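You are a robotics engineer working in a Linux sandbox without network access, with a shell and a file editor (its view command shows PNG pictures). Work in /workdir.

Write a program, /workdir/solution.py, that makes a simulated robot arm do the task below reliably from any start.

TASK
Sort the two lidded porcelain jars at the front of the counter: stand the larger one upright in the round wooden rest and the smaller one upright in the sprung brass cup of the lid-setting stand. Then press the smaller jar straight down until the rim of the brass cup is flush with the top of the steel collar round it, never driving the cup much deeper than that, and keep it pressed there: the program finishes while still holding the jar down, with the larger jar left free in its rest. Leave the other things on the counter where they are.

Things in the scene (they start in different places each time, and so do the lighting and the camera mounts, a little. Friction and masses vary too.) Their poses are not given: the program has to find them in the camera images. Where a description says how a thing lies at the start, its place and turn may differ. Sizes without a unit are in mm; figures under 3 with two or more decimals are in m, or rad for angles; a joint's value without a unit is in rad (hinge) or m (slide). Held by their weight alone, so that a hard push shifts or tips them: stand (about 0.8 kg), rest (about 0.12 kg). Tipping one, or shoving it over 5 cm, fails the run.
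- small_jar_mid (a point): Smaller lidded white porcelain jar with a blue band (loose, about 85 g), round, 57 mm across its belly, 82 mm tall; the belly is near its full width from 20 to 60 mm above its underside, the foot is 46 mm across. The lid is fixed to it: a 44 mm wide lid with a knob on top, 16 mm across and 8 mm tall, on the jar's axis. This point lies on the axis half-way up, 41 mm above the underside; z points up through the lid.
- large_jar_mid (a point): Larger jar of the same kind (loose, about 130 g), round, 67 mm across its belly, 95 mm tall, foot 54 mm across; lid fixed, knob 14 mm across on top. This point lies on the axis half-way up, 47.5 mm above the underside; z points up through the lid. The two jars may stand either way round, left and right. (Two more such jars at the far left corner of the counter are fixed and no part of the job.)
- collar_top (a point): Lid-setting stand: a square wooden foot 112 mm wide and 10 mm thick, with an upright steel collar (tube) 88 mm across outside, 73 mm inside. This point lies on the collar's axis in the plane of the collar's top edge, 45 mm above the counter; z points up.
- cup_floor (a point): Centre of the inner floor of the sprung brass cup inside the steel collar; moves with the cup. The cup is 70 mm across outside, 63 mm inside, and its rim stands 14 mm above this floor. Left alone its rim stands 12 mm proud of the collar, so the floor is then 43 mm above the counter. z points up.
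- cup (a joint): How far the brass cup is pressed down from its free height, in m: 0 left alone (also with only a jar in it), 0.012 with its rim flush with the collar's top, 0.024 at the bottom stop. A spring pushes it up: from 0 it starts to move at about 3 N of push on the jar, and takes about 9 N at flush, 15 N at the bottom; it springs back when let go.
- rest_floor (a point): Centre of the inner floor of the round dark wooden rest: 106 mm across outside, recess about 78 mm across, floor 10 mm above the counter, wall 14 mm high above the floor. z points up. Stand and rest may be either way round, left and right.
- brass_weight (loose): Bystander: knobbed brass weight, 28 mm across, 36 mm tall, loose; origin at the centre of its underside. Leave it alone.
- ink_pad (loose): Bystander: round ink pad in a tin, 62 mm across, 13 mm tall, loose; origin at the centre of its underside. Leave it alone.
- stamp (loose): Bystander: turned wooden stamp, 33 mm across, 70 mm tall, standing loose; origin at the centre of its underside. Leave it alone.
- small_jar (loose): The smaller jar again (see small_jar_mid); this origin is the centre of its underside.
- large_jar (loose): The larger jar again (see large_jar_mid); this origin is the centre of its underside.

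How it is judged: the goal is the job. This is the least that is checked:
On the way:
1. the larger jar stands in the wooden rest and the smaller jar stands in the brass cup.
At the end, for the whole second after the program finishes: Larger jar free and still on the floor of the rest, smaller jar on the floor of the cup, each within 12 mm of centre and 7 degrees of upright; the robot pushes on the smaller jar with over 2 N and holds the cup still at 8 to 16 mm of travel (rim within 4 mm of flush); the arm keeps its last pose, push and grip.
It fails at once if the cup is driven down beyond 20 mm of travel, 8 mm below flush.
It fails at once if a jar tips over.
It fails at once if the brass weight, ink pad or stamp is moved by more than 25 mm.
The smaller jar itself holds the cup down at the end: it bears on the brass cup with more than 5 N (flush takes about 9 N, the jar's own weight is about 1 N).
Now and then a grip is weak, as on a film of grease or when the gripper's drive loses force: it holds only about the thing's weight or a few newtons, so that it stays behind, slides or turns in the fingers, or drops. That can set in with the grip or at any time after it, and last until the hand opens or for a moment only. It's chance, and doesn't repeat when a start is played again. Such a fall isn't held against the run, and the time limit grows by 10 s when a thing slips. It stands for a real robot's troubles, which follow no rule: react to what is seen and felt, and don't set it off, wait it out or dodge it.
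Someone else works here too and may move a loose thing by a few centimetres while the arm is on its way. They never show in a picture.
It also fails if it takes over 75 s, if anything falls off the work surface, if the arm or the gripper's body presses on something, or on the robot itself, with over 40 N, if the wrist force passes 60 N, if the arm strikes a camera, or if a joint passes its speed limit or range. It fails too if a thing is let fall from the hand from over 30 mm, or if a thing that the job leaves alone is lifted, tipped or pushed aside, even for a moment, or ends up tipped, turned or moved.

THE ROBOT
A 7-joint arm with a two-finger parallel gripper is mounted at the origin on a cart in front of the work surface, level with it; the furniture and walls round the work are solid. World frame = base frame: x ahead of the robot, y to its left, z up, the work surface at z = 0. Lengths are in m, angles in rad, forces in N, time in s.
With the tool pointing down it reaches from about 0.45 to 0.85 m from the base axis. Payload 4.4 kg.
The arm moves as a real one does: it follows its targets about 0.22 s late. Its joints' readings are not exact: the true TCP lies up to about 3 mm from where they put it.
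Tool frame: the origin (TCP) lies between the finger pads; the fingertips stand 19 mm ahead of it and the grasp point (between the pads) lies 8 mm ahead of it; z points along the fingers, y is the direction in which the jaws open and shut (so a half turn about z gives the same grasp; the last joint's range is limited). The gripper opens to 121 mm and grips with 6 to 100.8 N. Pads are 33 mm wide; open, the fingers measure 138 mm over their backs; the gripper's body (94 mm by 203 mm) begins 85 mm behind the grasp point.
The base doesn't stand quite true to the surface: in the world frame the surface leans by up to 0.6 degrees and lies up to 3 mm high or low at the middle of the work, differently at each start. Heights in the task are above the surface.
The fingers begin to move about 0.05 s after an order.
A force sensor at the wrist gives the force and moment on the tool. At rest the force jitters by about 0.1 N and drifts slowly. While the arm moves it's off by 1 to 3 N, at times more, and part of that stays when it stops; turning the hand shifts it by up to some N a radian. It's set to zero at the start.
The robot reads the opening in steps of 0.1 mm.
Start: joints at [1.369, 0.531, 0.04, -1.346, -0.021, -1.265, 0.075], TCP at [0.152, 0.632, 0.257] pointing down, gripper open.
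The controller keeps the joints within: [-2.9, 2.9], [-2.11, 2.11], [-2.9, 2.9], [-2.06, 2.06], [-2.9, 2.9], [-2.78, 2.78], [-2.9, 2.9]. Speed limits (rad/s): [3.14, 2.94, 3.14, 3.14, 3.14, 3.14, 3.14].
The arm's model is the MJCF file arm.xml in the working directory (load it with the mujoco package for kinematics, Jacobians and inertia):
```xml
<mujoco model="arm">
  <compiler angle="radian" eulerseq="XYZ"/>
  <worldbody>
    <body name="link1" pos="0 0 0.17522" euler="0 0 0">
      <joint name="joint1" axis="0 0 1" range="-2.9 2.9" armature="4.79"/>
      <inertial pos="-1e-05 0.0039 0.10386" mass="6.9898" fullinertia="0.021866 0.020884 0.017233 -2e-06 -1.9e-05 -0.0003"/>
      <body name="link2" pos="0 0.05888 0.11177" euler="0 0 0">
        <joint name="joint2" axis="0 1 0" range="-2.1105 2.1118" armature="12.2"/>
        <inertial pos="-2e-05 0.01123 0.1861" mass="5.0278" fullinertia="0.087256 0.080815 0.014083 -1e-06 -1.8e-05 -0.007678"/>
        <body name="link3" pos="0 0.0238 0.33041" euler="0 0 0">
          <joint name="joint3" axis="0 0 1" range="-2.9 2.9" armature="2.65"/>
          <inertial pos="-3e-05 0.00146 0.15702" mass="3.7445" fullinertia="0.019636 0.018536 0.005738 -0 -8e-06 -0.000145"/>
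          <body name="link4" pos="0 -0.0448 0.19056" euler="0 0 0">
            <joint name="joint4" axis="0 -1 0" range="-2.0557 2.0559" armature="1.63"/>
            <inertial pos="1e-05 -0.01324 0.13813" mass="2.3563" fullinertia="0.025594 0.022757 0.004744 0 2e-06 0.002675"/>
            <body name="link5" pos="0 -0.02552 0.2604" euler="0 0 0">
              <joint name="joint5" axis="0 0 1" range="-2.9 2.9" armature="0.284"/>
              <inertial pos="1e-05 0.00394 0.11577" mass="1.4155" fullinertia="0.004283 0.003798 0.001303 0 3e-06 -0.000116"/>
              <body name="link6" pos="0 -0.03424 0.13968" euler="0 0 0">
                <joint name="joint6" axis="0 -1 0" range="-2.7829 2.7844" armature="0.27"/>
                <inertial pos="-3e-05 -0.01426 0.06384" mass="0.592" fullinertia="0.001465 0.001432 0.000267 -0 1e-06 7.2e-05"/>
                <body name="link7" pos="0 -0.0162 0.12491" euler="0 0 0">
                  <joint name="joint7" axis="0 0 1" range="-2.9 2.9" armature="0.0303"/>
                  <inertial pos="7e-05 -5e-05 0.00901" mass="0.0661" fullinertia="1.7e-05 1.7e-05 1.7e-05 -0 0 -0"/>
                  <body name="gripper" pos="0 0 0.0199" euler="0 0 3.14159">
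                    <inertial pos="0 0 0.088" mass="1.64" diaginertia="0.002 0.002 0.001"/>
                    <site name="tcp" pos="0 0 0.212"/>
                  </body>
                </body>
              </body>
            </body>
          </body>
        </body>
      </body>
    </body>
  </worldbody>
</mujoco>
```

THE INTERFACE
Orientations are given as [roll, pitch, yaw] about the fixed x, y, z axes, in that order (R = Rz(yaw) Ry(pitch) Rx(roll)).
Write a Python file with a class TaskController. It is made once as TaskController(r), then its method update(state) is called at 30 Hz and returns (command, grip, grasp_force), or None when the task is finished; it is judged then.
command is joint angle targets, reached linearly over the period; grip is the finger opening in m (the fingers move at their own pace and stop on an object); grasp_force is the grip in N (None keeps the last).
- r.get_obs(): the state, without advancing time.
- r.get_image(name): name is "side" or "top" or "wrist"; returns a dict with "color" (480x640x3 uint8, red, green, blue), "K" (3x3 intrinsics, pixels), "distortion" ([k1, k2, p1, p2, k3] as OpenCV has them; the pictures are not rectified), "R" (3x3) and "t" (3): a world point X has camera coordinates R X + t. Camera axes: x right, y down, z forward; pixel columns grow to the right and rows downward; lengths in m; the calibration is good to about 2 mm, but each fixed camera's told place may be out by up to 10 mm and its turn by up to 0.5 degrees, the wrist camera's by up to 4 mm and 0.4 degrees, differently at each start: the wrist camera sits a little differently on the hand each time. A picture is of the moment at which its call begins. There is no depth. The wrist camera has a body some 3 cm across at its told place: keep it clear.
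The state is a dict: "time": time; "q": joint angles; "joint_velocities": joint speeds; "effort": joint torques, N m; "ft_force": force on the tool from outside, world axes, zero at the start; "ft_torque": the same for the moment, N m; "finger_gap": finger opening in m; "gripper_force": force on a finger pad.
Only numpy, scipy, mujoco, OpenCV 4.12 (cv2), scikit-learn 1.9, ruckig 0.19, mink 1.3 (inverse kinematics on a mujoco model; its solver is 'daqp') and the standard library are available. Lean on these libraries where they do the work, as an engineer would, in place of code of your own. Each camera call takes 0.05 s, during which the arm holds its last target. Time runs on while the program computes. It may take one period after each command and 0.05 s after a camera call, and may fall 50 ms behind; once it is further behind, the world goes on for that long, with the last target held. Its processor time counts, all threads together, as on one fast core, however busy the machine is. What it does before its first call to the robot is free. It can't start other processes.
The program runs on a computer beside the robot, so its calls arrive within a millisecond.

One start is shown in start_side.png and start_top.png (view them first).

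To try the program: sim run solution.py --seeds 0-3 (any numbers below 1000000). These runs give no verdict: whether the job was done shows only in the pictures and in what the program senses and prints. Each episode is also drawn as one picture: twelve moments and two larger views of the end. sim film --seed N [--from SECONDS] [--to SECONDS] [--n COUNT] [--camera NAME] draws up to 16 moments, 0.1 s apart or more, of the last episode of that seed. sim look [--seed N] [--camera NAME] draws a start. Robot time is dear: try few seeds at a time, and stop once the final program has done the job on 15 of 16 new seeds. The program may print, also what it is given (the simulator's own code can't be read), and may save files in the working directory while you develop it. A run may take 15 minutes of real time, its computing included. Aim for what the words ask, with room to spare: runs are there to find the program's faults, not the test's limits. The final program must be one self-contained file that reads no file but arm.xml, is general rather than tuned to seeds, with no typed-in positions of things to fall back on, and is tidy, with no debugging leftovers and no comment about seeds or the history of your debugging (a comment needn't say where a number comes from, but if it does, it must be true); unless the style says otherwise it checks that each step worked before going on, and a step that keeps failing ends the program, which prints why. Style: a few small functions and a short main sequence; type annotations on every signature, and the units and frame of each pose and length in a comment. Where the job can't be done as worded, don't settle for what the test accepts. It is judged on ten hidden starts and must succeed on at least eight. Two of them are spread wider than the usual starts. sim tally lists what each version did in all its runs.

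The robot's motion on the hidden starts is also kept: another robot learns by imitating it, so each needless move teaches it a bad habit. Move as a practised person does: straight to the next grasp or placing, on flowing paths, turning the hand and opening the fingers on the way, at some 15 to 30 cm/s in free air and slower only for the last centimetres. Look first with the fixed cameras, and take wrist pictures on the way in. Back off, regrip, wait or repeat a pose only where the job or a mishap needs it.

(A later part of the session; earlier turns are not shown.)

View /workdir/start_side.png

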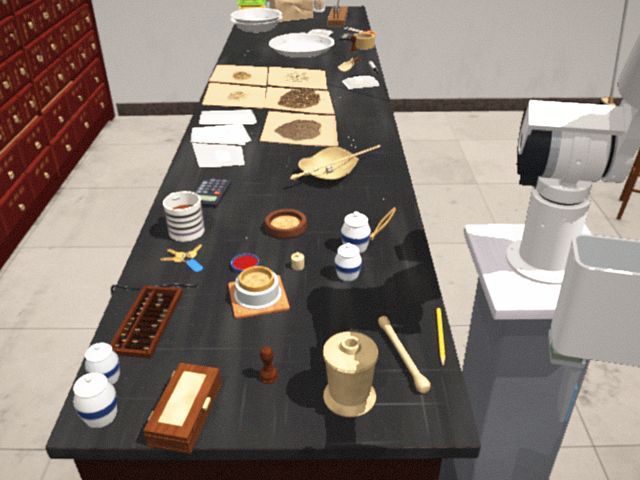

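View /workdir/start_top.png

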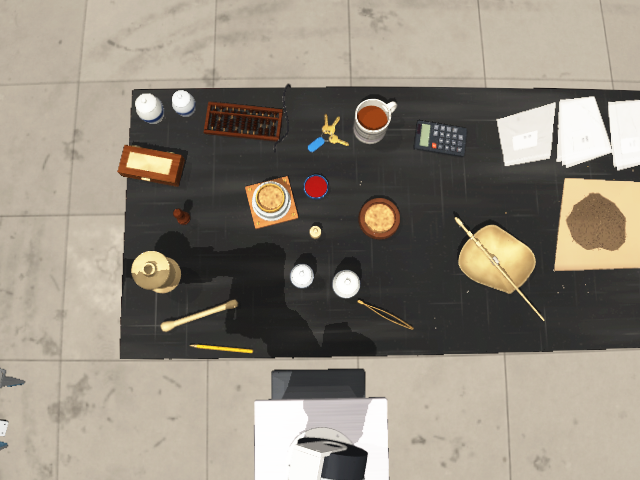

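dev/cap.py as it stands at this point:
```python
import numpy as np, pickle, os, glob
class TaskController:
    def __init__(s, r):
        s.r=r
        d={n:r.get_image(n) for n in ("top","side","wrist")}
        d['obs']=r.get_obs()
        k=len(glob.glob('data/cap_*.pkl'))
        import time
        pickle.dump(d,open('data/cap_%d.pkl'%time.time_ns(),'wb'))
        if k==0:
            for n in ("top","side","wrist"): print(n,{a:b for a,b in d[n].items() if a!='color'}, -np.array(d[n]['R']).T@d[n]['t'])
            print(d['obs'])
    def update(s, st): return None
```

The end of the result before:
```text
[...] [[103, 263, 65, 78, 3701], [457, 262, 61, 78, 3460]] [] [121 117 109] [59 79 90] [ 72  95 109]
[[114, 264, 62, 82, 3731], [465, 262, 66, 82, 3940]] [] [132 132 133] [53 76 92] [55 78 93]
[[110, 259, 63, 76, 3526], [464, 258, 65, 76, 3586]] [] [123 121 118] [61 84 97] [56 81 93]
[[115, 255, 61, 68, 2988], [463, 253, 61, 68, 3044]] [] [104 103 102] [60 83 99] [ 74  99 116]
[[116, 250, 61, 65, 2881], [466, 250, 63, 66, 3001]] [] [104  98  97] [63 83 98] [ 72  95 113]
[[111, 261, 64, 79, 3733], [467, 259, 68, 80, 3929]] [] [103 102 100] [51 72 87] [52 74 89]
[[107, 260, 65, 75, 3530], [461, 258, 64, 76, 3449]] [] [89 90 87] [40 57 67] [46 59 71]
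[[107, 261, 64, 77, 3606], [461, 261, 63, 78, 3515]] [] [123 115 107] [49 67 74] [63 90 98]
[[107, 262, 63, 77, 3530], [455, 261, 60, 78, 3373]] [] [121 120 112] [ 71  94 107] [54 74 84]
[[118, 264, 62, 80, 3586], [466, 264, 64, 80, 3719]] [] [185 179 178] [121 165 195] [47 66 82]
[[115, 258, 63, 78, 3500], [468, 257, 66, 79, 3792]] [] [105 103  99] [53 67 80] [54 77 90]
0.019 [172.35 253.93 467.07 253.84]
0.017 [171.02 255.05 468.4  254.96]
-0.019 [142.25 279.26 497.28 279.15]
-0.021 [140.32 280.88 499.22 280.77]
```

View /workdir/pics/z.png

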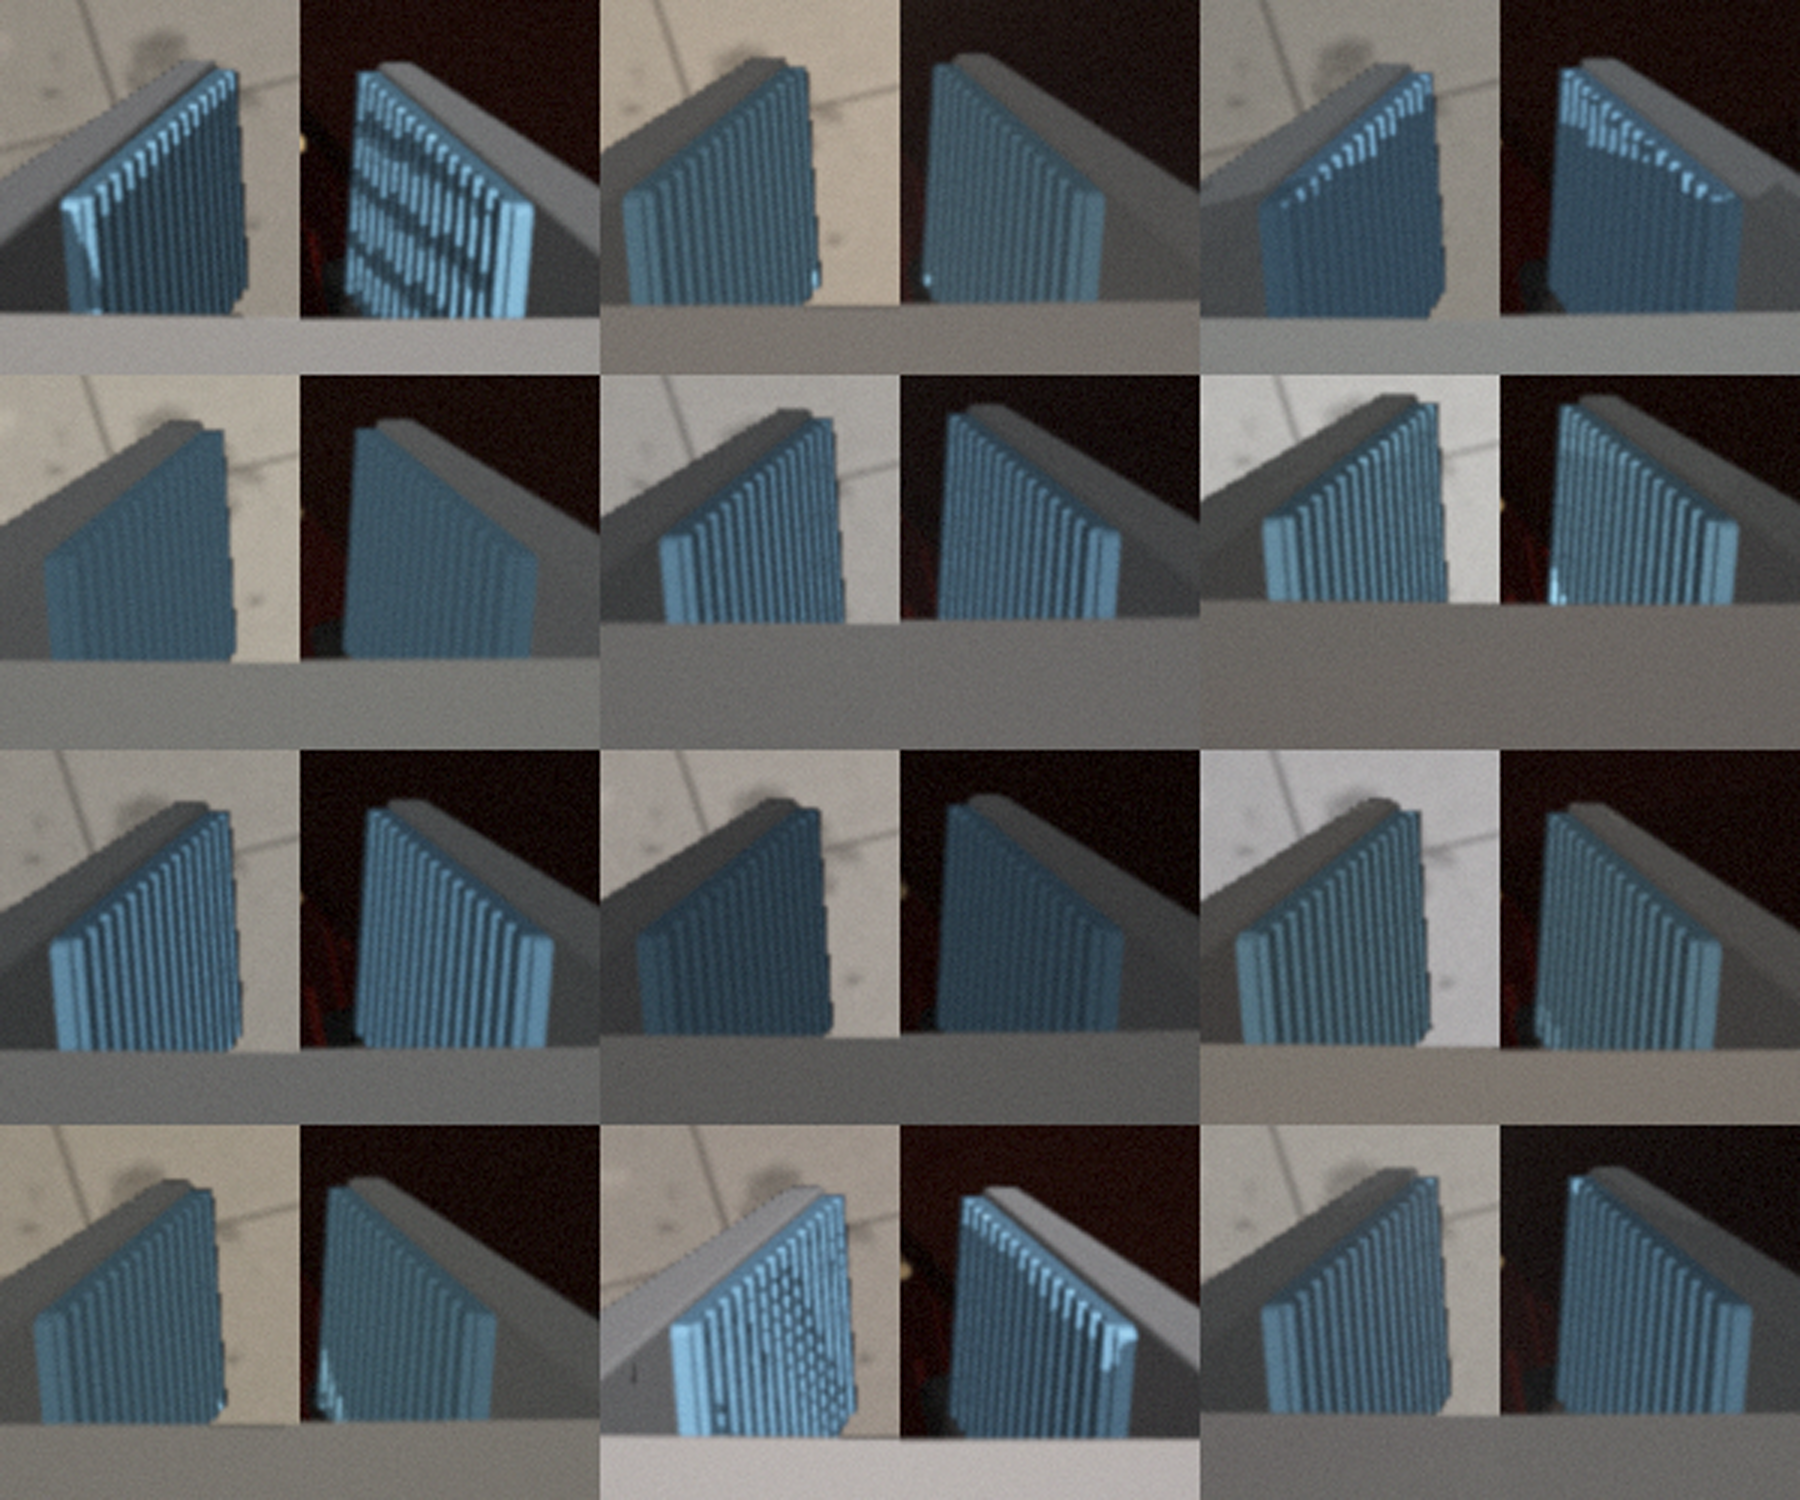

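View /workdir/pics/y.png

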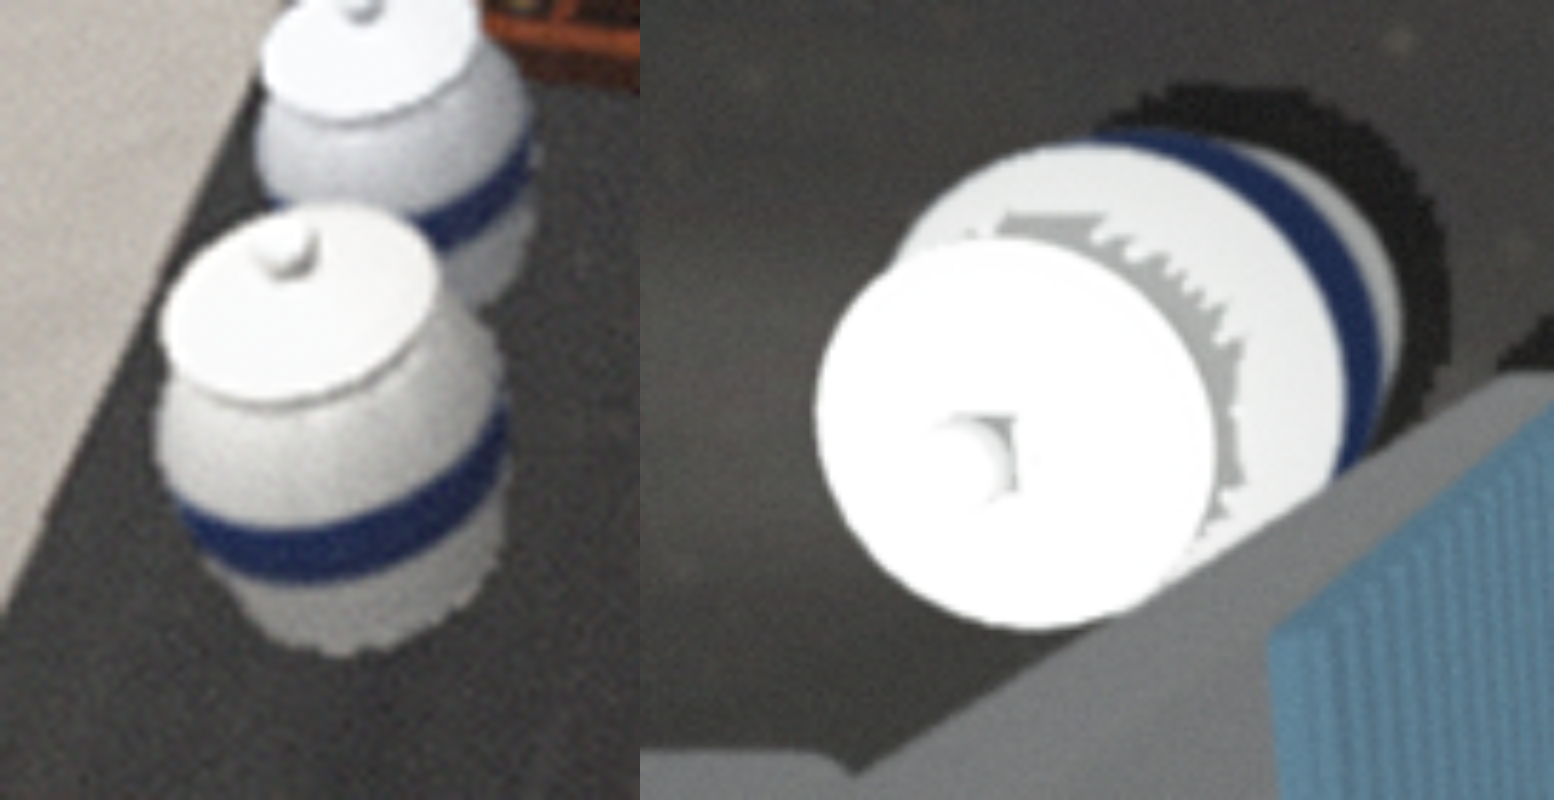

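```bash
cd /workdir; cat > solution.py <<'E'
"""Stand the large jar in the rest, then stand the small jar in the sprung cup and hold it flush.

Lengths are in m, angles in rad, forces in N and times in s. Positions are in the world
frame unless marked otherwise. The tool always points down; its yaw is the heading of its
x axis, the side that carries the wrist camera.
"""
from __future__ import annotations

from collections import deque
from collections.abc import Callable, Generator
from dataclasses import dataclass, field
from typing import Any

import cv2
import mink
import mujoco
import numpy as np
import ruckig
from scipy.optimize import least_squares

cv2.setNumThreads(1)

Array = np.ndarray
Command = tuple[Array, float, float]  # joint targets (rad), finger opening (m), grip (N)
Steps = Generator[Command, None, Any]  # a piece of behaviour: one command per period

PERIOD = 1 / 30  # s
SEARCH_AREA = ((0.30, 0.78), (-0.40, 0.40))  # m, world x and y ranges the arm can work in

FINGERTIP = 0.019  # m, tool z of the fingertips
FINGER_THICKNESS = 0.009  # m, along tool y
FINGER_HALF_WIDTH = 0.0165  # m, along tool x
PAD_CORNER = (0.0145, 0.018)  # m, tool x and z of a pad's tip corner on the camera's side
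JAW_MARGIN = 0.032  # m, by which the open jaws are wider than a jar
GRIP_FORCE = 30.0  # N

TRAVEL_SPEED = 0.28  # m/s, sideways
LIFT_SPEED = 0.20  # m/s, up and down
TOUCH_SPEED = 0.016  # m/s, when contact is expected
CLEARANCE = 0.020  # m, kept above things that are passed over
CLUTTER_HEIGHT = 0.070  # m, the tallest bystander
LOOK_EVERY = 0.3  # s between wrist pictures on the way in

FLUSH_TRAVEL = 0.012  # m of cup travel
CUP_PRELOAD = 3.0  # N
CUP_STIFFNESS = 500.0  # N/m
ATTEMPTS = 4


class Mishap(Exception):
    """A step did not work, but may when tried again."""


class Failure(Exception):
    """The job cannot be finished."""


# ---------------------------------------------------------------- what the things look like

def porcelain(rgb: Array) -> Array:
    """High on white glaze and on the blue band, low on the counter and on wood."""
    red, blue = rgb[..., 0], rgb[..., 2]
    return np.log(np.minimum(blue + 2 * np.maximum(blue - red - 10, 0), 255) + 30)


def warmth(rgb: Array) -> Array:
    """High on brass, cork and wood and low on anything grey, in light and shade alike."""
    return 2 * (rgb[..., 0] - rgb[..., 2]) / (rgb[..., 0] + rgb[..., 2] + 20)


def coolness(rgb: Array) -> Array:
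    return -warmth(rgb)


def paleness(rgb: Array) -> Array:
    """High on cork, low on dark wood."""
    return np.log(rgb[..., 1] + 20)


@dataclass(frozen=True)
class Outline:
    """The visible edge of a turned shape; `tone` is higher inside it than outside."""
    rings: list[tuple[float, float]]  # m, (radius, height above the thing's underside)
    tone: Callable[[Array], Array]
    recessed: bool = False  # only what shows through all the rings is seen


@dataclass(eq=False)
class Thing:
    name: str
    radius: float  # m
    height: float  # m
    outlines: list[Outline]
    floor: float = 0.0  # m above the underside: where a jar stands in this thing
    grasp: float = 0.0  # m above the underside: where the TCP goes to hold this thing
    origin: Array = field(default_factory=lambda: np.zeros(3))  # m, world, centre of the underside
    seen: float = -np.inf  # s, when the wrist camera last measured it


def make_jar(name: str, width: float, height: float) -> Thing:
    """A jar `width` m across its belly and `height` m tall."""
    profile = [(0.81, 0.0), (0.94, 0.2), (1.0, 0.38), (1.0, 0.5), (0.92, 0.64), (0.77, 0.86)]
    rings = [(r * width / 2, z * height) for r, z in profile]
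    return Thing(name, width / 2, height, [Outline(rings, porcelain)], grasp=0.36 * height + FINGERTIP)


def make_rest() -> Thing:
    wall = Outline([(0.053, 0.0), (0.053, 0.022)], warmth)
    cork = Outline([(0.039, 0.010), (0.041, 0.024)], paleness, recessed=True)
    return Thing("rest", 0.053, 0.024, [wall, cork], floor=0.010)


def make_stand() -> Thing:
    cup = Outline([(0.035, 0.045), (0.035, 0.057)], warmth)
    collar = Outline([(0.046, 0.011), (0.044, 0.045)], coolness)
    return Thing("stand", 0.046, 0.057, [cup, collar], floor=0.043)


# ---------------------------------------------------------------- finding them in pictures

def directions(count: int) -> Array:
    """Horizontal unit vectors spread evenly round the circle, shape (count, 3)."""
    angle = np.linspace(0, 2 * np.pi, count, endpoint=False)
    return np.column_stack([np.cos(angle), np.sin(angle), np.zeros(count)])


def grid(xs: Array, ys: Array, z: float) -> Array:
    """All points (x, y, z) of a horizontal grid, shape (n, 3)."""
    return np.stack(np.meshgrid(xs, ys, [z], indexing="ij"), axis=-1).reshape(-1, 3)


class View:
    """A picture that is read at world points; hidden pixels read as NaN."""

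    def __init__(self, shot: dict[str, Any]) -> None:
        self.rgb = shot["color"].astype(np.float32)
        self.K, self.distortion, self.R = shot["K"], shot["distortion"], shot["R"]
        self.eye = -self.R.T @ shot["t"]  # m, world

    def project(self, points: Array) -> Array:
        """Pixel coordinates of world points (m); the lenses have only radial distortion."""
        cam = (points - self.eye).astype(np.float32) @ self.R.T.astype(np.float32)
        x, y = cam[..., 0] / cam[..., 2], cam[..., 1] / cam[..., 2]
        r2 = np.minimum(x * x + y * y, 1.0)
        k1, k2, _, _, k3 = map(float, self.distortion)
        scale = 1 + r2 * (k1 + r2 * (k2 + r2 * k3))
        (fx, _, cx), (_, fy, cy), _ = self.K.tolist()
        return np.stack([fx * x * scale + cx, fy * y * scale + cy], axis=-1)

    def colours(self, points: Array) -> Array:
        """The colours seen at an (n, m, 3) array of world points (m)."""
        return cv2.remap(self.rgb, self.project(points), None, cv2.INTER_LINEAR, borderValue=(np.nan,) * 3)

    def hide(self, points: Array) -> None:
        """Blank out the convex body with these world points (m) as its corners."""
        hull = cv2.convexHull(self.project(points).astype(np.int32))
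        cv2.fillConvexPoly(self.rgb, hull, (np.nan,) * 3)


def edge_points(view: View, outline: Outline, origin: Array, normals: Array) -> Array:
    """For each outward normal, the point that bounds the outline in `view` (m, from `origin`)."""
    radius, height = np.array(outline.rings).T
    magnification = 1 / (view.eye[2] - origin[2] - height)
    extent = ((normals @ (origin - view.eye))[:, None] + radius) * magnification
    ring = extent.argmin(axis=1) if outline.recessed else extent.argmax(axis=1)
    return normals * radius[ring, None] + np.outer(height[ring], [0, 0, 1])


def match(view: View, thing: Thing, origins: Array) -> tuple[Array, Array]:
    """For each trial origin (m, world): how well the outlines show (0..1), and the share in view."""
    normals = directions(24)
    scores, shares = [], []
    for outline in thing.outlines:
        edge = origins[:, None] + edge_points(view, outline, origins.mean(axis=0), normals)
        inside, outside = (outline.tone(view.colours(edge + side * normals)) for side in (-0.003, 0.003))
        contrast = np.clip((inside - outside) / 0.4, -1, 1)
        in_view = np.isfinite(contrast).sum(axis=1)
        scores.append(np.nansum(contrast, axis=1) / (in_view + 2))
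        shares.append(in_view / len(normals))
    return np.mean(scores, axis=0), np.mean(shares, axis=0)


def edge_offsets(view: View, outline: Outline, origin: Array, normals: Array) -> tuple[Array, int]:
    """How far (m) outside the expected outline the edge lies (NaN: none), and the count in view."""
    along = np.linspace(-0.005, 0.005, 41)
    edge = origin + edge_points(view, outline, origin, normals)
    tone = outline.tone(view.colours(edge[:, None] + along[:, None] * normals[:, None]))
    drop = tone[:, :-6] - tone[:, 6:]
    in_view = np.isfinite(drop).all(axis=1)
    drop = np.nan_to_num(drop)
    weight = np.maximum(drop - 0.7 * drop.max(axis=1, keepdims=True), 0) + 1e-9
    offset = weight @ along[3:-3] / weight.sum(axis=1)
    return np.where(in_view & (drop.max(axis=1) > 0.12), offset, np.nan), int(in_view.sum())


def refine(view: View, thing: Thing, origin: Array) -> Array | None:
    """Fit the outlines to the edges near `origin` (m, world); None if they do not fit."""
    normals = directions(72)
    for _ in range(2):
        found = [edge_offsets(view, outline, origin, normals) for outline in thing.outlines]
        offset = np.concatenate([offsets for offsets, _ in found])
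        in_view = sum(count for _, count in found)
        normal = np.tile(normals[:, :2], (len(found), 1))[np.isfinite(offset)]
        offset = offset[np.isfinite(offset)]
        if len(offset) < 15:
            return None
        fit = least_squares(lambda mm: normal @ mm - 1000 * offset, np.zeros(2), jac=lambda mm: normal.copy(),
                            loss="soft_l1", f_scale=0.4, xtol=1e-2)
        origin = origin + np.append(fit.x / 1000, 0)
    agreeing = normal[np.abs(fit.fun) < 1.5]
    pinned = np.linalg.eigvalsh(agreeing.T @ agreeing)[0] > 5
    return origin if pinned and len(agreeing) > 0.6 * in_view else None


def search(view: View, thing: Thing, origins: Array, others: list[Thing], share: float) -> Array | None:
    """The best trial origin (m, world) that is clear of `others` and has `share` of it in view."""
    for other in others:
        origins = origins[np.linalg.norm((origins - other.origin)[:, :2], axis=1) > other.radius]
    if not len(origins):
        return None
    scores, shares = match(view, thing, origins)
    scores[shares < share] = 0
    return origins[scores.argmax()] if scores.max() > 0.5 else None


def around(origin: Array, span: float, step: float) -> Array:
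    """Trial origins within `span` m of `origin` (m, world), `step` m apart."""
    offsets = np.arange(-span, span + step / 2, step)
    return grid(origin[0] + offsets, origin[1] + offsets, origin[2])


def track(view: View, thing: Thing, others: list[Thing]) -> Array | None:
    """Measure the origin (m, world) of a thing that may have been moved since it was last seen."""
    for span, step, share in ((0.008, 0.002, 0.25), (0.064, 0.004, 0.5)):
        guess = search(view, thing, around(thing.origin, span, step), others, share)
        origin = None if guess is None else refine(view, thing, guess)
        if origin is not None:
            return origin
    return None


def survey(view: View, thing: Thing, others: list[Thing]) -> Array | None:
    """Find the origin (m, world) of a thing anywhere in the search area of the top view."""
    origins = grid(*(np.arange(*limits, 0.008) for limits in SEARCH_AREA), 0.0)
    likely = origins[np.argsort(-match(view, thing, origins)[0])[:12]]
    return search(view, thing, np.vstack([around(o, 0.008, 0.002) for o in likely]), others, 0.9)


def find_clutter(view: View, things: list[Thing]) -> Array:
    """World xy (m) of the points where the top view shows something other than `things`."""
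    xs, ys = (np.arange(low - 0.1, high + 0.1, 0.004) for low, high in SEARCH_AREA)
    points = grid(xs, ys, 0.02).reshape(len(xs), len(ys), 3)
    rgb = np.nan_to_num(view.colours(points))
    covered = (rgb.max(axis=2) > 2.2 * np.median(rgb.max(axis=2))) | (np.abs(warmth(rgb)) > 0.4)
    covered = cv2.morphologyEx(covered.astype(np.uint8), cv2.MORPH_OPEN, np.ones((4, 4)))
    clutter = points[covered > 0][:, :2]
    for thing in things:
        clutter = clutter[np.linalg.norm(clutter - thing.origin[:2], axis=1) > thing.radius + 0.014]
    return clutter[::2]


# ---------------------------------------------------------------- the robot

class Ramp:
    """Jerk-limited motion of a few coordinates towards a goal that may change at any time."""

    def __init__(self, position: list[float], acceleration: list[float], jerk: list[float]) -> None:
        self.planner = ruckig.Ruckig(len(position))
        self.path = ruckig.Trajectory(len(position))
        self.input = ruckig.InputParameter(len(position))
        self.input.max_acceleration, self.input.max_jerk = acceleration, jerk
        self.input.synchronization = ruckig.Synchronization.Phase
        self.reset(position)

    def reset(self, position: list[float]) -> None:
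        self.position = self.input.current_position = position
        self.input.current_velocity = self.input.current_acceleration = [0.0] * len(position)
        self.time_left = 0.0

    def advance(self, goal: list[float], speed: list[float], dt: float) -> None:
        self.input.target_position, self.input.max_velocity = goal, speed
        self.planner.calculate(self.input, self.path)
        self.position, velocity, acceleration = self.path.at_time(min(dt, self.path.duration))
        self.input.current_position = self.position
        self.input.current_velocity = np.round(velocity, 9).tolist()
        self.input.current_acceleration = np.round(acceleration, 9).tolist()
        self.time_left = max(self.path.duration - dt, 0.0)


def polar(xy: Array) -> list[float]:
    """Distance (m) and bearing (rad) of a world point from the base axis."""
    return [float(np.hypot(xy[0], xy[1])), float(np.arctan2(xy[1], xy[0]))]


class Arm:
    """Steers the downward-pointing tool to goals that the task may change in any period."""

    def __init__(self, state: dict[str, Any]) -> None:
        model = mujoco.MjModel.from_xml_path("arm.xml")
        model.jnt_range[:] *= 0.985
        self.measured = mink.Configuration(model)
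        self.commanded = mink.Configuration(model, state["q"])
        self.tool_task = mink.FrameTask("tcp", "site", position_cost=1.0, orientation_cost=0.1)
        self.elbow_task = mink.PostureTask(model, cost=[0, 0, 0.002, 0, 0, 0, 0])
        self.limits = [mink.ConfigurationLimit(model)]
        self.pushes: deque[float] = deque(maxlen=8)  # N, latest upward forces on the tool
        self.sense(state)
        self.stepped = self.time
        self.goal_xy, self.goal_z = self.tcp[:2], float(self.tcp[2])  # m, world
        self.goal_yaw = float(np.arctan2(self.rotation[1, 0], self.rotation[0, 0]))
        self.goal_elbow = float(state["q"][2])  # rad, joint 3
        self.lift_speed = LIFT_SPEED
        self.opening, self.grip = self.gap, GRIP_FORCE
        # Sweeping in distance and bearing keeps the tool outside the arm's inner reach limit.
        self.sweep = Ramp([*polar(self.tcp), self.goal_yaw, self.goal_elbow],
                          acceleration=[0.8, 1.5, 4.0, 2.0], jerk=[5.0, 9.0, 25.0, 12.0])
        self.lift = Ramp([self.goal_z], acceleration=[1.2], jerk=[10.0])

    def sense(self, state: dict[str, Any]) -> None:
        self.state, self.time, self.gap = state, state["time"], state["finger_gap"]
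        self.pushes.append(float(state["ft_force"][2]))
        self.measured.update(state["q"])
        pose = self.measured.get_transform_frame_to_world("tcp", "site")
        self.tcp, self.rotation = pose.translation().copy(), pose.rotation().as_matrix()  # m, world

    def to_world(self, points: Array) -> Array:
        """World coordinates of points given in the tool frame (m)."""
        return self.tcp + points @ self.rotation.T

    def step(self) -> Command:
        """Advance towards the goals by the time since the last step."""
        dt, self.stepped = float(np.clip(self.time - self.stepped, PERIOD, 3 * PERIOD)), self.time
        goal, (distance, bearing, _, _) = polar(self.goal_xy), self.sweep.position
        way = np.abs([goal[0] - distance, (goal[1] - bearing) * distance]) + 1e-9
        outward, across = TRAVEL_SPEED * np.maximum(way / np.linalg.norm(way), 0.3)
        self.sweep.advance([*goal, self.goal_yaw, self.goal_elbow], [outward, across / distance, 1.4, 0.8], dt)
        self.lift.advance([self.goal_z], [self.lift_speed], dt)

        distance, bearing, yaw, elbow = self.sweep.position
        position = np.array([distance * np.cos(bearing), distance * np.sin(bearing), self.lift.position[0]])
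        self.tool_task.set_target(
            mink.SE3.from_rotation_and_translation(mink.SO3.from_rpy_radians(np.pi, 0, yaw), position))
        self.elbow_task.set_target(np.array([0, 0, elbow, 0, 0, 0, 0]))
        for _ in range(3):
            move = mink.solve_ik(self.commanded, [self.tool_task, self.elbow_task], 1.0, "daqp", 1e-6,
                                 limits=self.limits)
            self.commanded.integrate_inplace(move, 1.0)
        return self.commanded.q.copy(), self.opening, self.grip

    def halt(self) -> None:
        """Stop going up or down, at the height the tool has actually reached."""
        self.goal_z = float(self.tcp[2])
        self.lift.reset([self.goal_z])

    def wait(self, duration: float) -> Steps:
        end = self.time + duration
        while self.time < end:
            yield self.step()


class WristCamera:
    """The wrist camera, with its told place on the hand corrected by the look of the finger pads."""

    def __init__(self, robot: Any, arm: Arm) -> None:
        self.robot, self.arm = robot, arm
        self.taken = -np.inf  # s, time of the latest picture
        view = View(robot.get_image("wrist"))
        rgb = cv2.GaussianBlur(view.rgb, (3, 3), 0)
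        grey = rgb[400:, 200:440].mean(axis=(0, 1))  # the gripper's body
        blue = (coolness(rgb * grey.mean() / grey) > 0.22).astype(np.uint8)
        _, labels, stats, _ = cv2.connectedComponentsWithStats(cv2.morphologyEx(blue, cv2.MORPH_CLOSE, np.ones((3, 3))))
        pads = sorted(1 + np.argsort(-stats[1:, cv2.CC_STAT_AREA])[:2], key=lambda k: stats[k, cv2.CC_STAT_LEFT])
        if len(pads) < 2:
            raise Failure("the wrist camera does not show the finger pads")
        self.body_row = min(stats[k, cv2.CC_STAT_TOP] + stats[k, cv2.CC_STAT_HEIGHT] for k in pads) - 3
        slopes, misses = [], []
        for pad, side in zip(pads, (-1, 1)):
            top = stats[pad, cv2.CC_STAT_TOP]
            inner = [side * (side * np.flatnonzero(row)).min() for row in labels[top + 2:top + 8] == pad]
            corner = arm.to_world(np.array([PAD_CORNER[0], side * arm.gap / 2, PAD_CORNER[1]]))
            pixel = view.project(corner)
            misses.append([np.mean(inner) - side / 2, top - 0.5] - pixel)
            slopes.append((view.project(corner - 0.001 * arm.rotation.T) - pixel).T / 0.001)
        self.shift = np.linalg.lstsq(np.vstack(slopes), np.concatenate(misses), rcond=None)[0]  # m, tool frame
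        if np.linalg.norm(self.shift) > 0.012:
            raise Failure("the finger pads are not where the wrist camera should see them")

    def look(self) -> View:
        """Take a picture, with the gripper blanked out."""
        arm = self.arm
        arm.sense(self.robot.get_obs())
        view = View(self.robot.get_image("wrist"))
        self.taken = arm.time
        view.eye = view.eye + arm.rotation @ self.shift
        view.rgb[self.body_row:] = np.nan
        for side in (-1, 1):
            finger = [(x, side * (arm.gap / 2 + y), z) for x in (-0.018, 0.018)
                      for y in (-0.001, FINGER_THICKNESS + 0.002) for z in (-0.07, FINGERTIP + 0.001)]
            view.hide(arm.to_world(np.array(finger)))
        return view


def hide_held(view: View, arm: Arm, jar: Thing) -> None:
    """Blank out the jar that is in the hand."""
    rings = [directions(24) * (radius + 0.002) + [0, 0, jar.grasp - z] for radius, z in jar.outlines[0].rings]
    view.hide(arm.to_world(np.vstack(rings)))


# ---------------------------------------------------------------- the job

class TaskController:
    def __init__(self, r: Any) -> None:
        self.robot = r
        self.large, self.small = make_jar("large jar", 0.067, 0.095), make_jar("small jar", 0.057, 0.082)
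        self.rest, self.stand = make_rest(), make_stand()
        self.things = [self.stand, self.rest, self.large, self.small]
        self.held: Thing | None = None
        self.held_gap = 0.0  # m, finger opening on the jar when it was taken
        self.arm = Arm(r.get_obs())
        self.steps = self.job()

    def update(self, state: dict[str, Any]) -> Command | None:
        self.arm.sense(state)
        try:
            return next(self.steps, None)
        except Failure as failure:
            print(f"Stopped: {failure}.")
            return None

    def job(self) -> Steps:
        self.find_things()
        yield from self.pick(self.large)
        yield from self.set_down(self.large, self.rest)
        yield from self.let_go(self.large)
        yield from self.pick(self.small)
        yield from self.set_down(self.small, self.stand)
        yield from self.press()

    def find_things(self) -> None:
        top = View(self.robot.get_image("top"))
        for count, thing in enumerate(self.things):
            origin = survey(top, thing, self.things[:count])
            if origin is None:
                raise Failure(f"the {thing.name} is not in the top view")
            thing.origin = origin
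        self.clutter = find_clutter(top, self.things)
        self.camera = WristCamera(self.robot, self.arm)
        # With its elbow swung sideways the arm reaches nearer to its base.
        nearest = min(polar(thing.origin)[0] for thing in self.things)
        self.arm.goal_elbow = float(np.interp(nearest, [0.42, 0.55], [-1.1, 0.0]))
        self.arm.stepped = np.inf

    def others(self, thing: Thing) -> list[Thing]:
        return [other for other in self.things if other not in (thing, self.held)]

    def observe(self, target: Thing) -> None:
        """Measure `target` in a new wrist picture."""
        view = self.camera.look()
        if self.held:
            hide_held(view, self.arm, self.held)
        origin = track(view, target, self.others(target))
        if origin is not None:
            target.origin, target.seen = origin, self.arm.time

    def choose_yaw(self, target: Thing, jar: Thing, preferred: float) -> float:
        """The yaw nearest `preferred` (rad) that leaves the open fingers room at `target`."""
        rims = [(other.origin + other.radius * directions(24))[:, :2] for other in self.others(target)]
        points = np.vstack([self.clutter, *rims]) - target.origin[:2]
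        points = points[np.linalg.norm(points, axis=1) < 0.15]
        if not len(points):
            return preferred
        yaws = np.append(polar(target.origin)[1] + np.linspace(-1.6, 1.6, 33), preferred)
        along = np.abs(points @ [np.cos(yaws), np.sin(yaws)]) - FINGER_HALF_WIDTH
        across = np.abs(points @ [-np.sin(yaws), np.cos(yaws)]) - (jar.radius + JAW_MARGIN / 2 + FINGER_THICKNESS)
        room = np.hypot(np.maximum(along, 0), np.maximum(across, 0)).min(axis=0)
        return float(yaws[np.argmax(np.minimum(room, 0.03) - 0.008 * np.abs(yaws - preferred))])

    def passing_height(self, target: Thing) -> float:
        """The world z (m) of the tallest thing near the way from here to `target`."""
        distance, bearing = np.linspace(polar(self.arm.tcp), polar(target.origin), 30).T
        way = np.column_stack([distance * np.cos(bearing), distance * np.sin(bearing)])
        tops = [thing.origin[2] + thing.height for thing in self.things if thing is not self.held
                and np.linalg.norm(way - thing.origin[:2], axis=1).min() < thing.radius + 0.09]
        return max([CLUTTER_HEIGHT, *tops])

    def approach(self, target: Thing, jar: Thing, end_z: float, end_speed: float) -> Steps:
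        """Go up, across and down to `target` in one sweep, following it with the wrist camera.

        Returns when the TCP is committed to descending to `end_z` (m, world).
        """
        arm = self.arm
        overhang = jar.grasp if self.held else FINGERTIP  # m, from the TCP to the lowest point
        cruise_z = max(self.passing_height(target) + CLEARANCE + overhang, arm.goal_z)
        entry_z = target.origin[2] + target.height + overhang + 0.008
        arm.goal_z, arm.lift_speed = cruise_z, LIFT_SPEED
        while arm.lift.position[0] < cruise_z - 0.04:
            yield arm.step()

        bearing = polar(target.origin)[1]
        yaw = self.choose_yaw(target, jar, float(np.clip(arm.goal_yaw, bearing - 0.5, bearing + 0.5)))
        deadline, waiting_z = arm.time + 7.0, cruise_z
        while arm.tcp[2] > entry_z - 0.008 or arm.goal_z > end_z:
            if arm.time > deadline:
                raise Mishap(f"the wrist camera cannot find the {target.name}")
            distance = np.linalg.norm(arm.tcp[:2] - target.origin[:2])
            if distance < 0.2 and arm.time > self.camera.taken + LOOK_EVERY:
                self.observe(target)
                yaw = self.choose_yaw(target, jar, yaw)
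            arm.goal_xy, arm.goal_yaw = target.origin[:2], yaw
            yield arm.step()
            height = arm.lift.position[0]
            on_time = arm.sweep.time_left < max(height - entry_z, 0) / LIFT_SPEED + 0.15
            lined_up = distance < 0.005 and abs(arm.sweep.position[2] - yaw) < 0.1
            if on_time:
                waiting_z = entry_z
            arm.goal_z = end_z if (on_time or lined_up) and arm.time < target.seen + 1.5 else waiting_z
            arm.lift_speed = descent_speed(height - end_z, end_speed)

    def pick(self, jar: Thing) -> Steps:
        arm = self.arm
        arm.opening = 2 * jar.radius + JAW_MARGIN
        grasp_z = jar.origin[2] + jar.grasp
        yield from self.approach(jar, jar, grasp_z, LIFT_SPEED)
        self.observe(jar)
        arm.goal_xy = jar.origin[:2]
        while arm.tcp[2] > grasp_z + 0.010:
            yield arm.step()
        arm.opening = 0.0
        deadline = arm.time + 1.2
        while arm.state["gripper_force"] < 0.8 * GRIP_FORCE and arm.time < deadline:
            yield arm.step()
        yield from arm.wait(0.06)
        if abs(arm.gap - 2 * jar.radius) > 0.005:
            raise Mishap(f"the fingers missed the {jar.name}")
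        self.held, self.held_gap = jar, arm.gap

    def set_down(self, jar: Thing, seat: Thing) -> Steps:
        arm = self.arm
        touch_z = seat.floor + jar.grasp
        yield from self.approach(seat, jar, touch_z + 0.005, TOUCH_SPEED)
        arm.goal_z = touch_z - 0.015
        while True:
            arm.lift_speed = descent_speed(arm.lift.position[0] - touch_z - 0.005, TOUCH_SPEED)
            yield arm.step()
            self.free_push = float(np.median(arm.pushes))
            if arm.pushes[-1] - self.free_push > 2.5:
                break
            if arm.tcp[2] < touch_z - 0.012:
                raise Mishap("no touch")
        jar.origin = np.append(arm.tcp[:2], seat.floor)

    def let_go(self, jar: Thing) -> Steps:
        arm = self.arm
        arm.halt()
        arm.opening, self.held = 2 * jar.radius + JAW_MARGIN, None
        while arm.gap < 2 * jar.radius + 0.008:
            yield arm.step()

    def press(self) -> Steps:
        arm = self.arm
        arm.goal_z = arm.tcp[2] - FLUSH_TRAVEL
        yield from arm.wait(1.5)


def descent_speed(height: float, end_speed: float) -> float:
    """The speed (m/s) `height` m above the place that is to be passed at `end_speed`."""
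    return float(np.clip(end_speed + 3.5 * height, end_speed, LIFT_SPEED))
E
cat > dev/off.py <<'E'
import sys; sys.path.insert(0,'.')
import pickle,glob,time
from solution import *
np.set_printoptions(precision=4,suppress=True,linewidth=200)
class Rb:
    def __init__(s,D): s.D=D
    def get_obs(s): return s.D['obs']
    def get_image(s,n): return s.D[n]
L=[]
for f in sorted(glob.glob('data/cap_*.pkl')):
    D=pickle.load(open(f,'rb')); c=TaskController(Rb(D)); t=time.process_time(); c.find_things(); t=time.process_time()-t
    v=View(D['top'])
    print(round(t,3),c.camera.shift*1000,[ (th.origin[:2].round(3).tolist(),match(v,th,th.origin[None])[0].round(2)[0]) for th in c.things].__repr__().replace('np.float64',''))
    im=D['top']['color'].copy()
    for p in v.project(np.c_[c.clutter,np.full(len(c.clutter),.02)]).astype(int): im[p[1],p[0]]=(0,255,0)
    for th in c.things:
        for o in th.outlines:
            for p in v.project(th.origin+edge_points(v,o,th.origin,directions(24))).round().astype(int): im[p[1],p[0]]=(255,0,255)
    L.append(cv2.resize(im[120:360,140:500],None,fx=1.4,fy=1.4))
cv2.imwrite('pics/T.png',np.vstack([np.hstack(L[i:i+4]) for i in range(0,12,4)])[...,::-1])
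E
python dev/off.py
```

View /workdir/pics/T.png

```text
0.099 [ 1.3956 -0.5295  0.0072] [([0.562, 0.214], (0.9)), ([0.582, -0.15], (0.89)), ([0.588, 0.066], (0.92)), ([0.428, -0.204], (0.92))]
0.097 [0.4175 3.2254 1.4219] [([0.586, -0.248], (0.89)), ([0.606, 0.144], (0.91)), ([0.514, 0.046], (0.92)), ([0.546, -0.104], (0.92))]
0.098 [ 0.9561 -0.2122  1.7902] [([0.642, 0.086], (0.9)), ([0.668, -0.162], (0.92)), ([0.426, -0.098], (0.92)), ([0.446, 0.126], (0.92))]
0.099 [-1.1101  0.7137  2.4876] [([0.586, -0.254], (0.89)), ([0.624, 0.166], (0.89)), ([0.49, -0.154], (0.92)), ([0.478, 0.034], (0.92))]
0.098 [-2.0123  0.5718 -2.458 ] [([0.64, 0.084], (0.92)), ([0.584, -0.236], (0.91)), ([0.55, 0.158], (0.92)), ([0.528, -0.144], (0.92))]
0.099 [-4.2263 -0.5268 -1.1675] [([0.65, -0.222], (0.9)), ([0.56, 0.22], (0.92)), ([0.438, -0.008], (0.92)), ([0.592, 0.11], (0.92))]
0.102 [-0.8001 -0.5985  3.8   ] [([0.626, 0.172], (0.91)), ([0.584, -0.088], (0.91)), ([0.506, 0.09], (0.92)), ([0.448, -0.004], (0.92))]
0.099 [-0.5598  1.5392  1.0942] [([0.64, -0.062], (0.9)), ([0.642, 0.184], (0.91)), ([0.53, -0.204], (0.92)), ([0.542, 0.102], (0.92))]
0.098 [0.0449 1.5409 1.2226] [([0.592, 0.13], (0.91)), ([0.59, -0.268], (0.91)), ([0.422, -0.038], (0.92)), ([0.478, 0.08], (0.92))]
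0.101 [ 0.944   3.1891 -1.5985] [([0.644, 0.114], (0.92)), ([0.556, -0.11], (0.92)), ([0.454, 0.192], (0.92)), ([0.436, -0.052], (0.92))]
0.103 [ 1.576  -1.1523 -0.7085] [([0.672, 0.196], (0.89)), ([0.57, -0.206], (0.89)), ([0.54, 0.038], (0.92)), ([0.346, -0.272], (0.92))]
0.1 [-1.34   -1.1516  1.6889] [([0.616, -0.22], (0.91)), ([0.688, 0.158], (0.91)), ([0.49, 0.192], (0.92)), ([0.586, -0.006], (0.92))]
```

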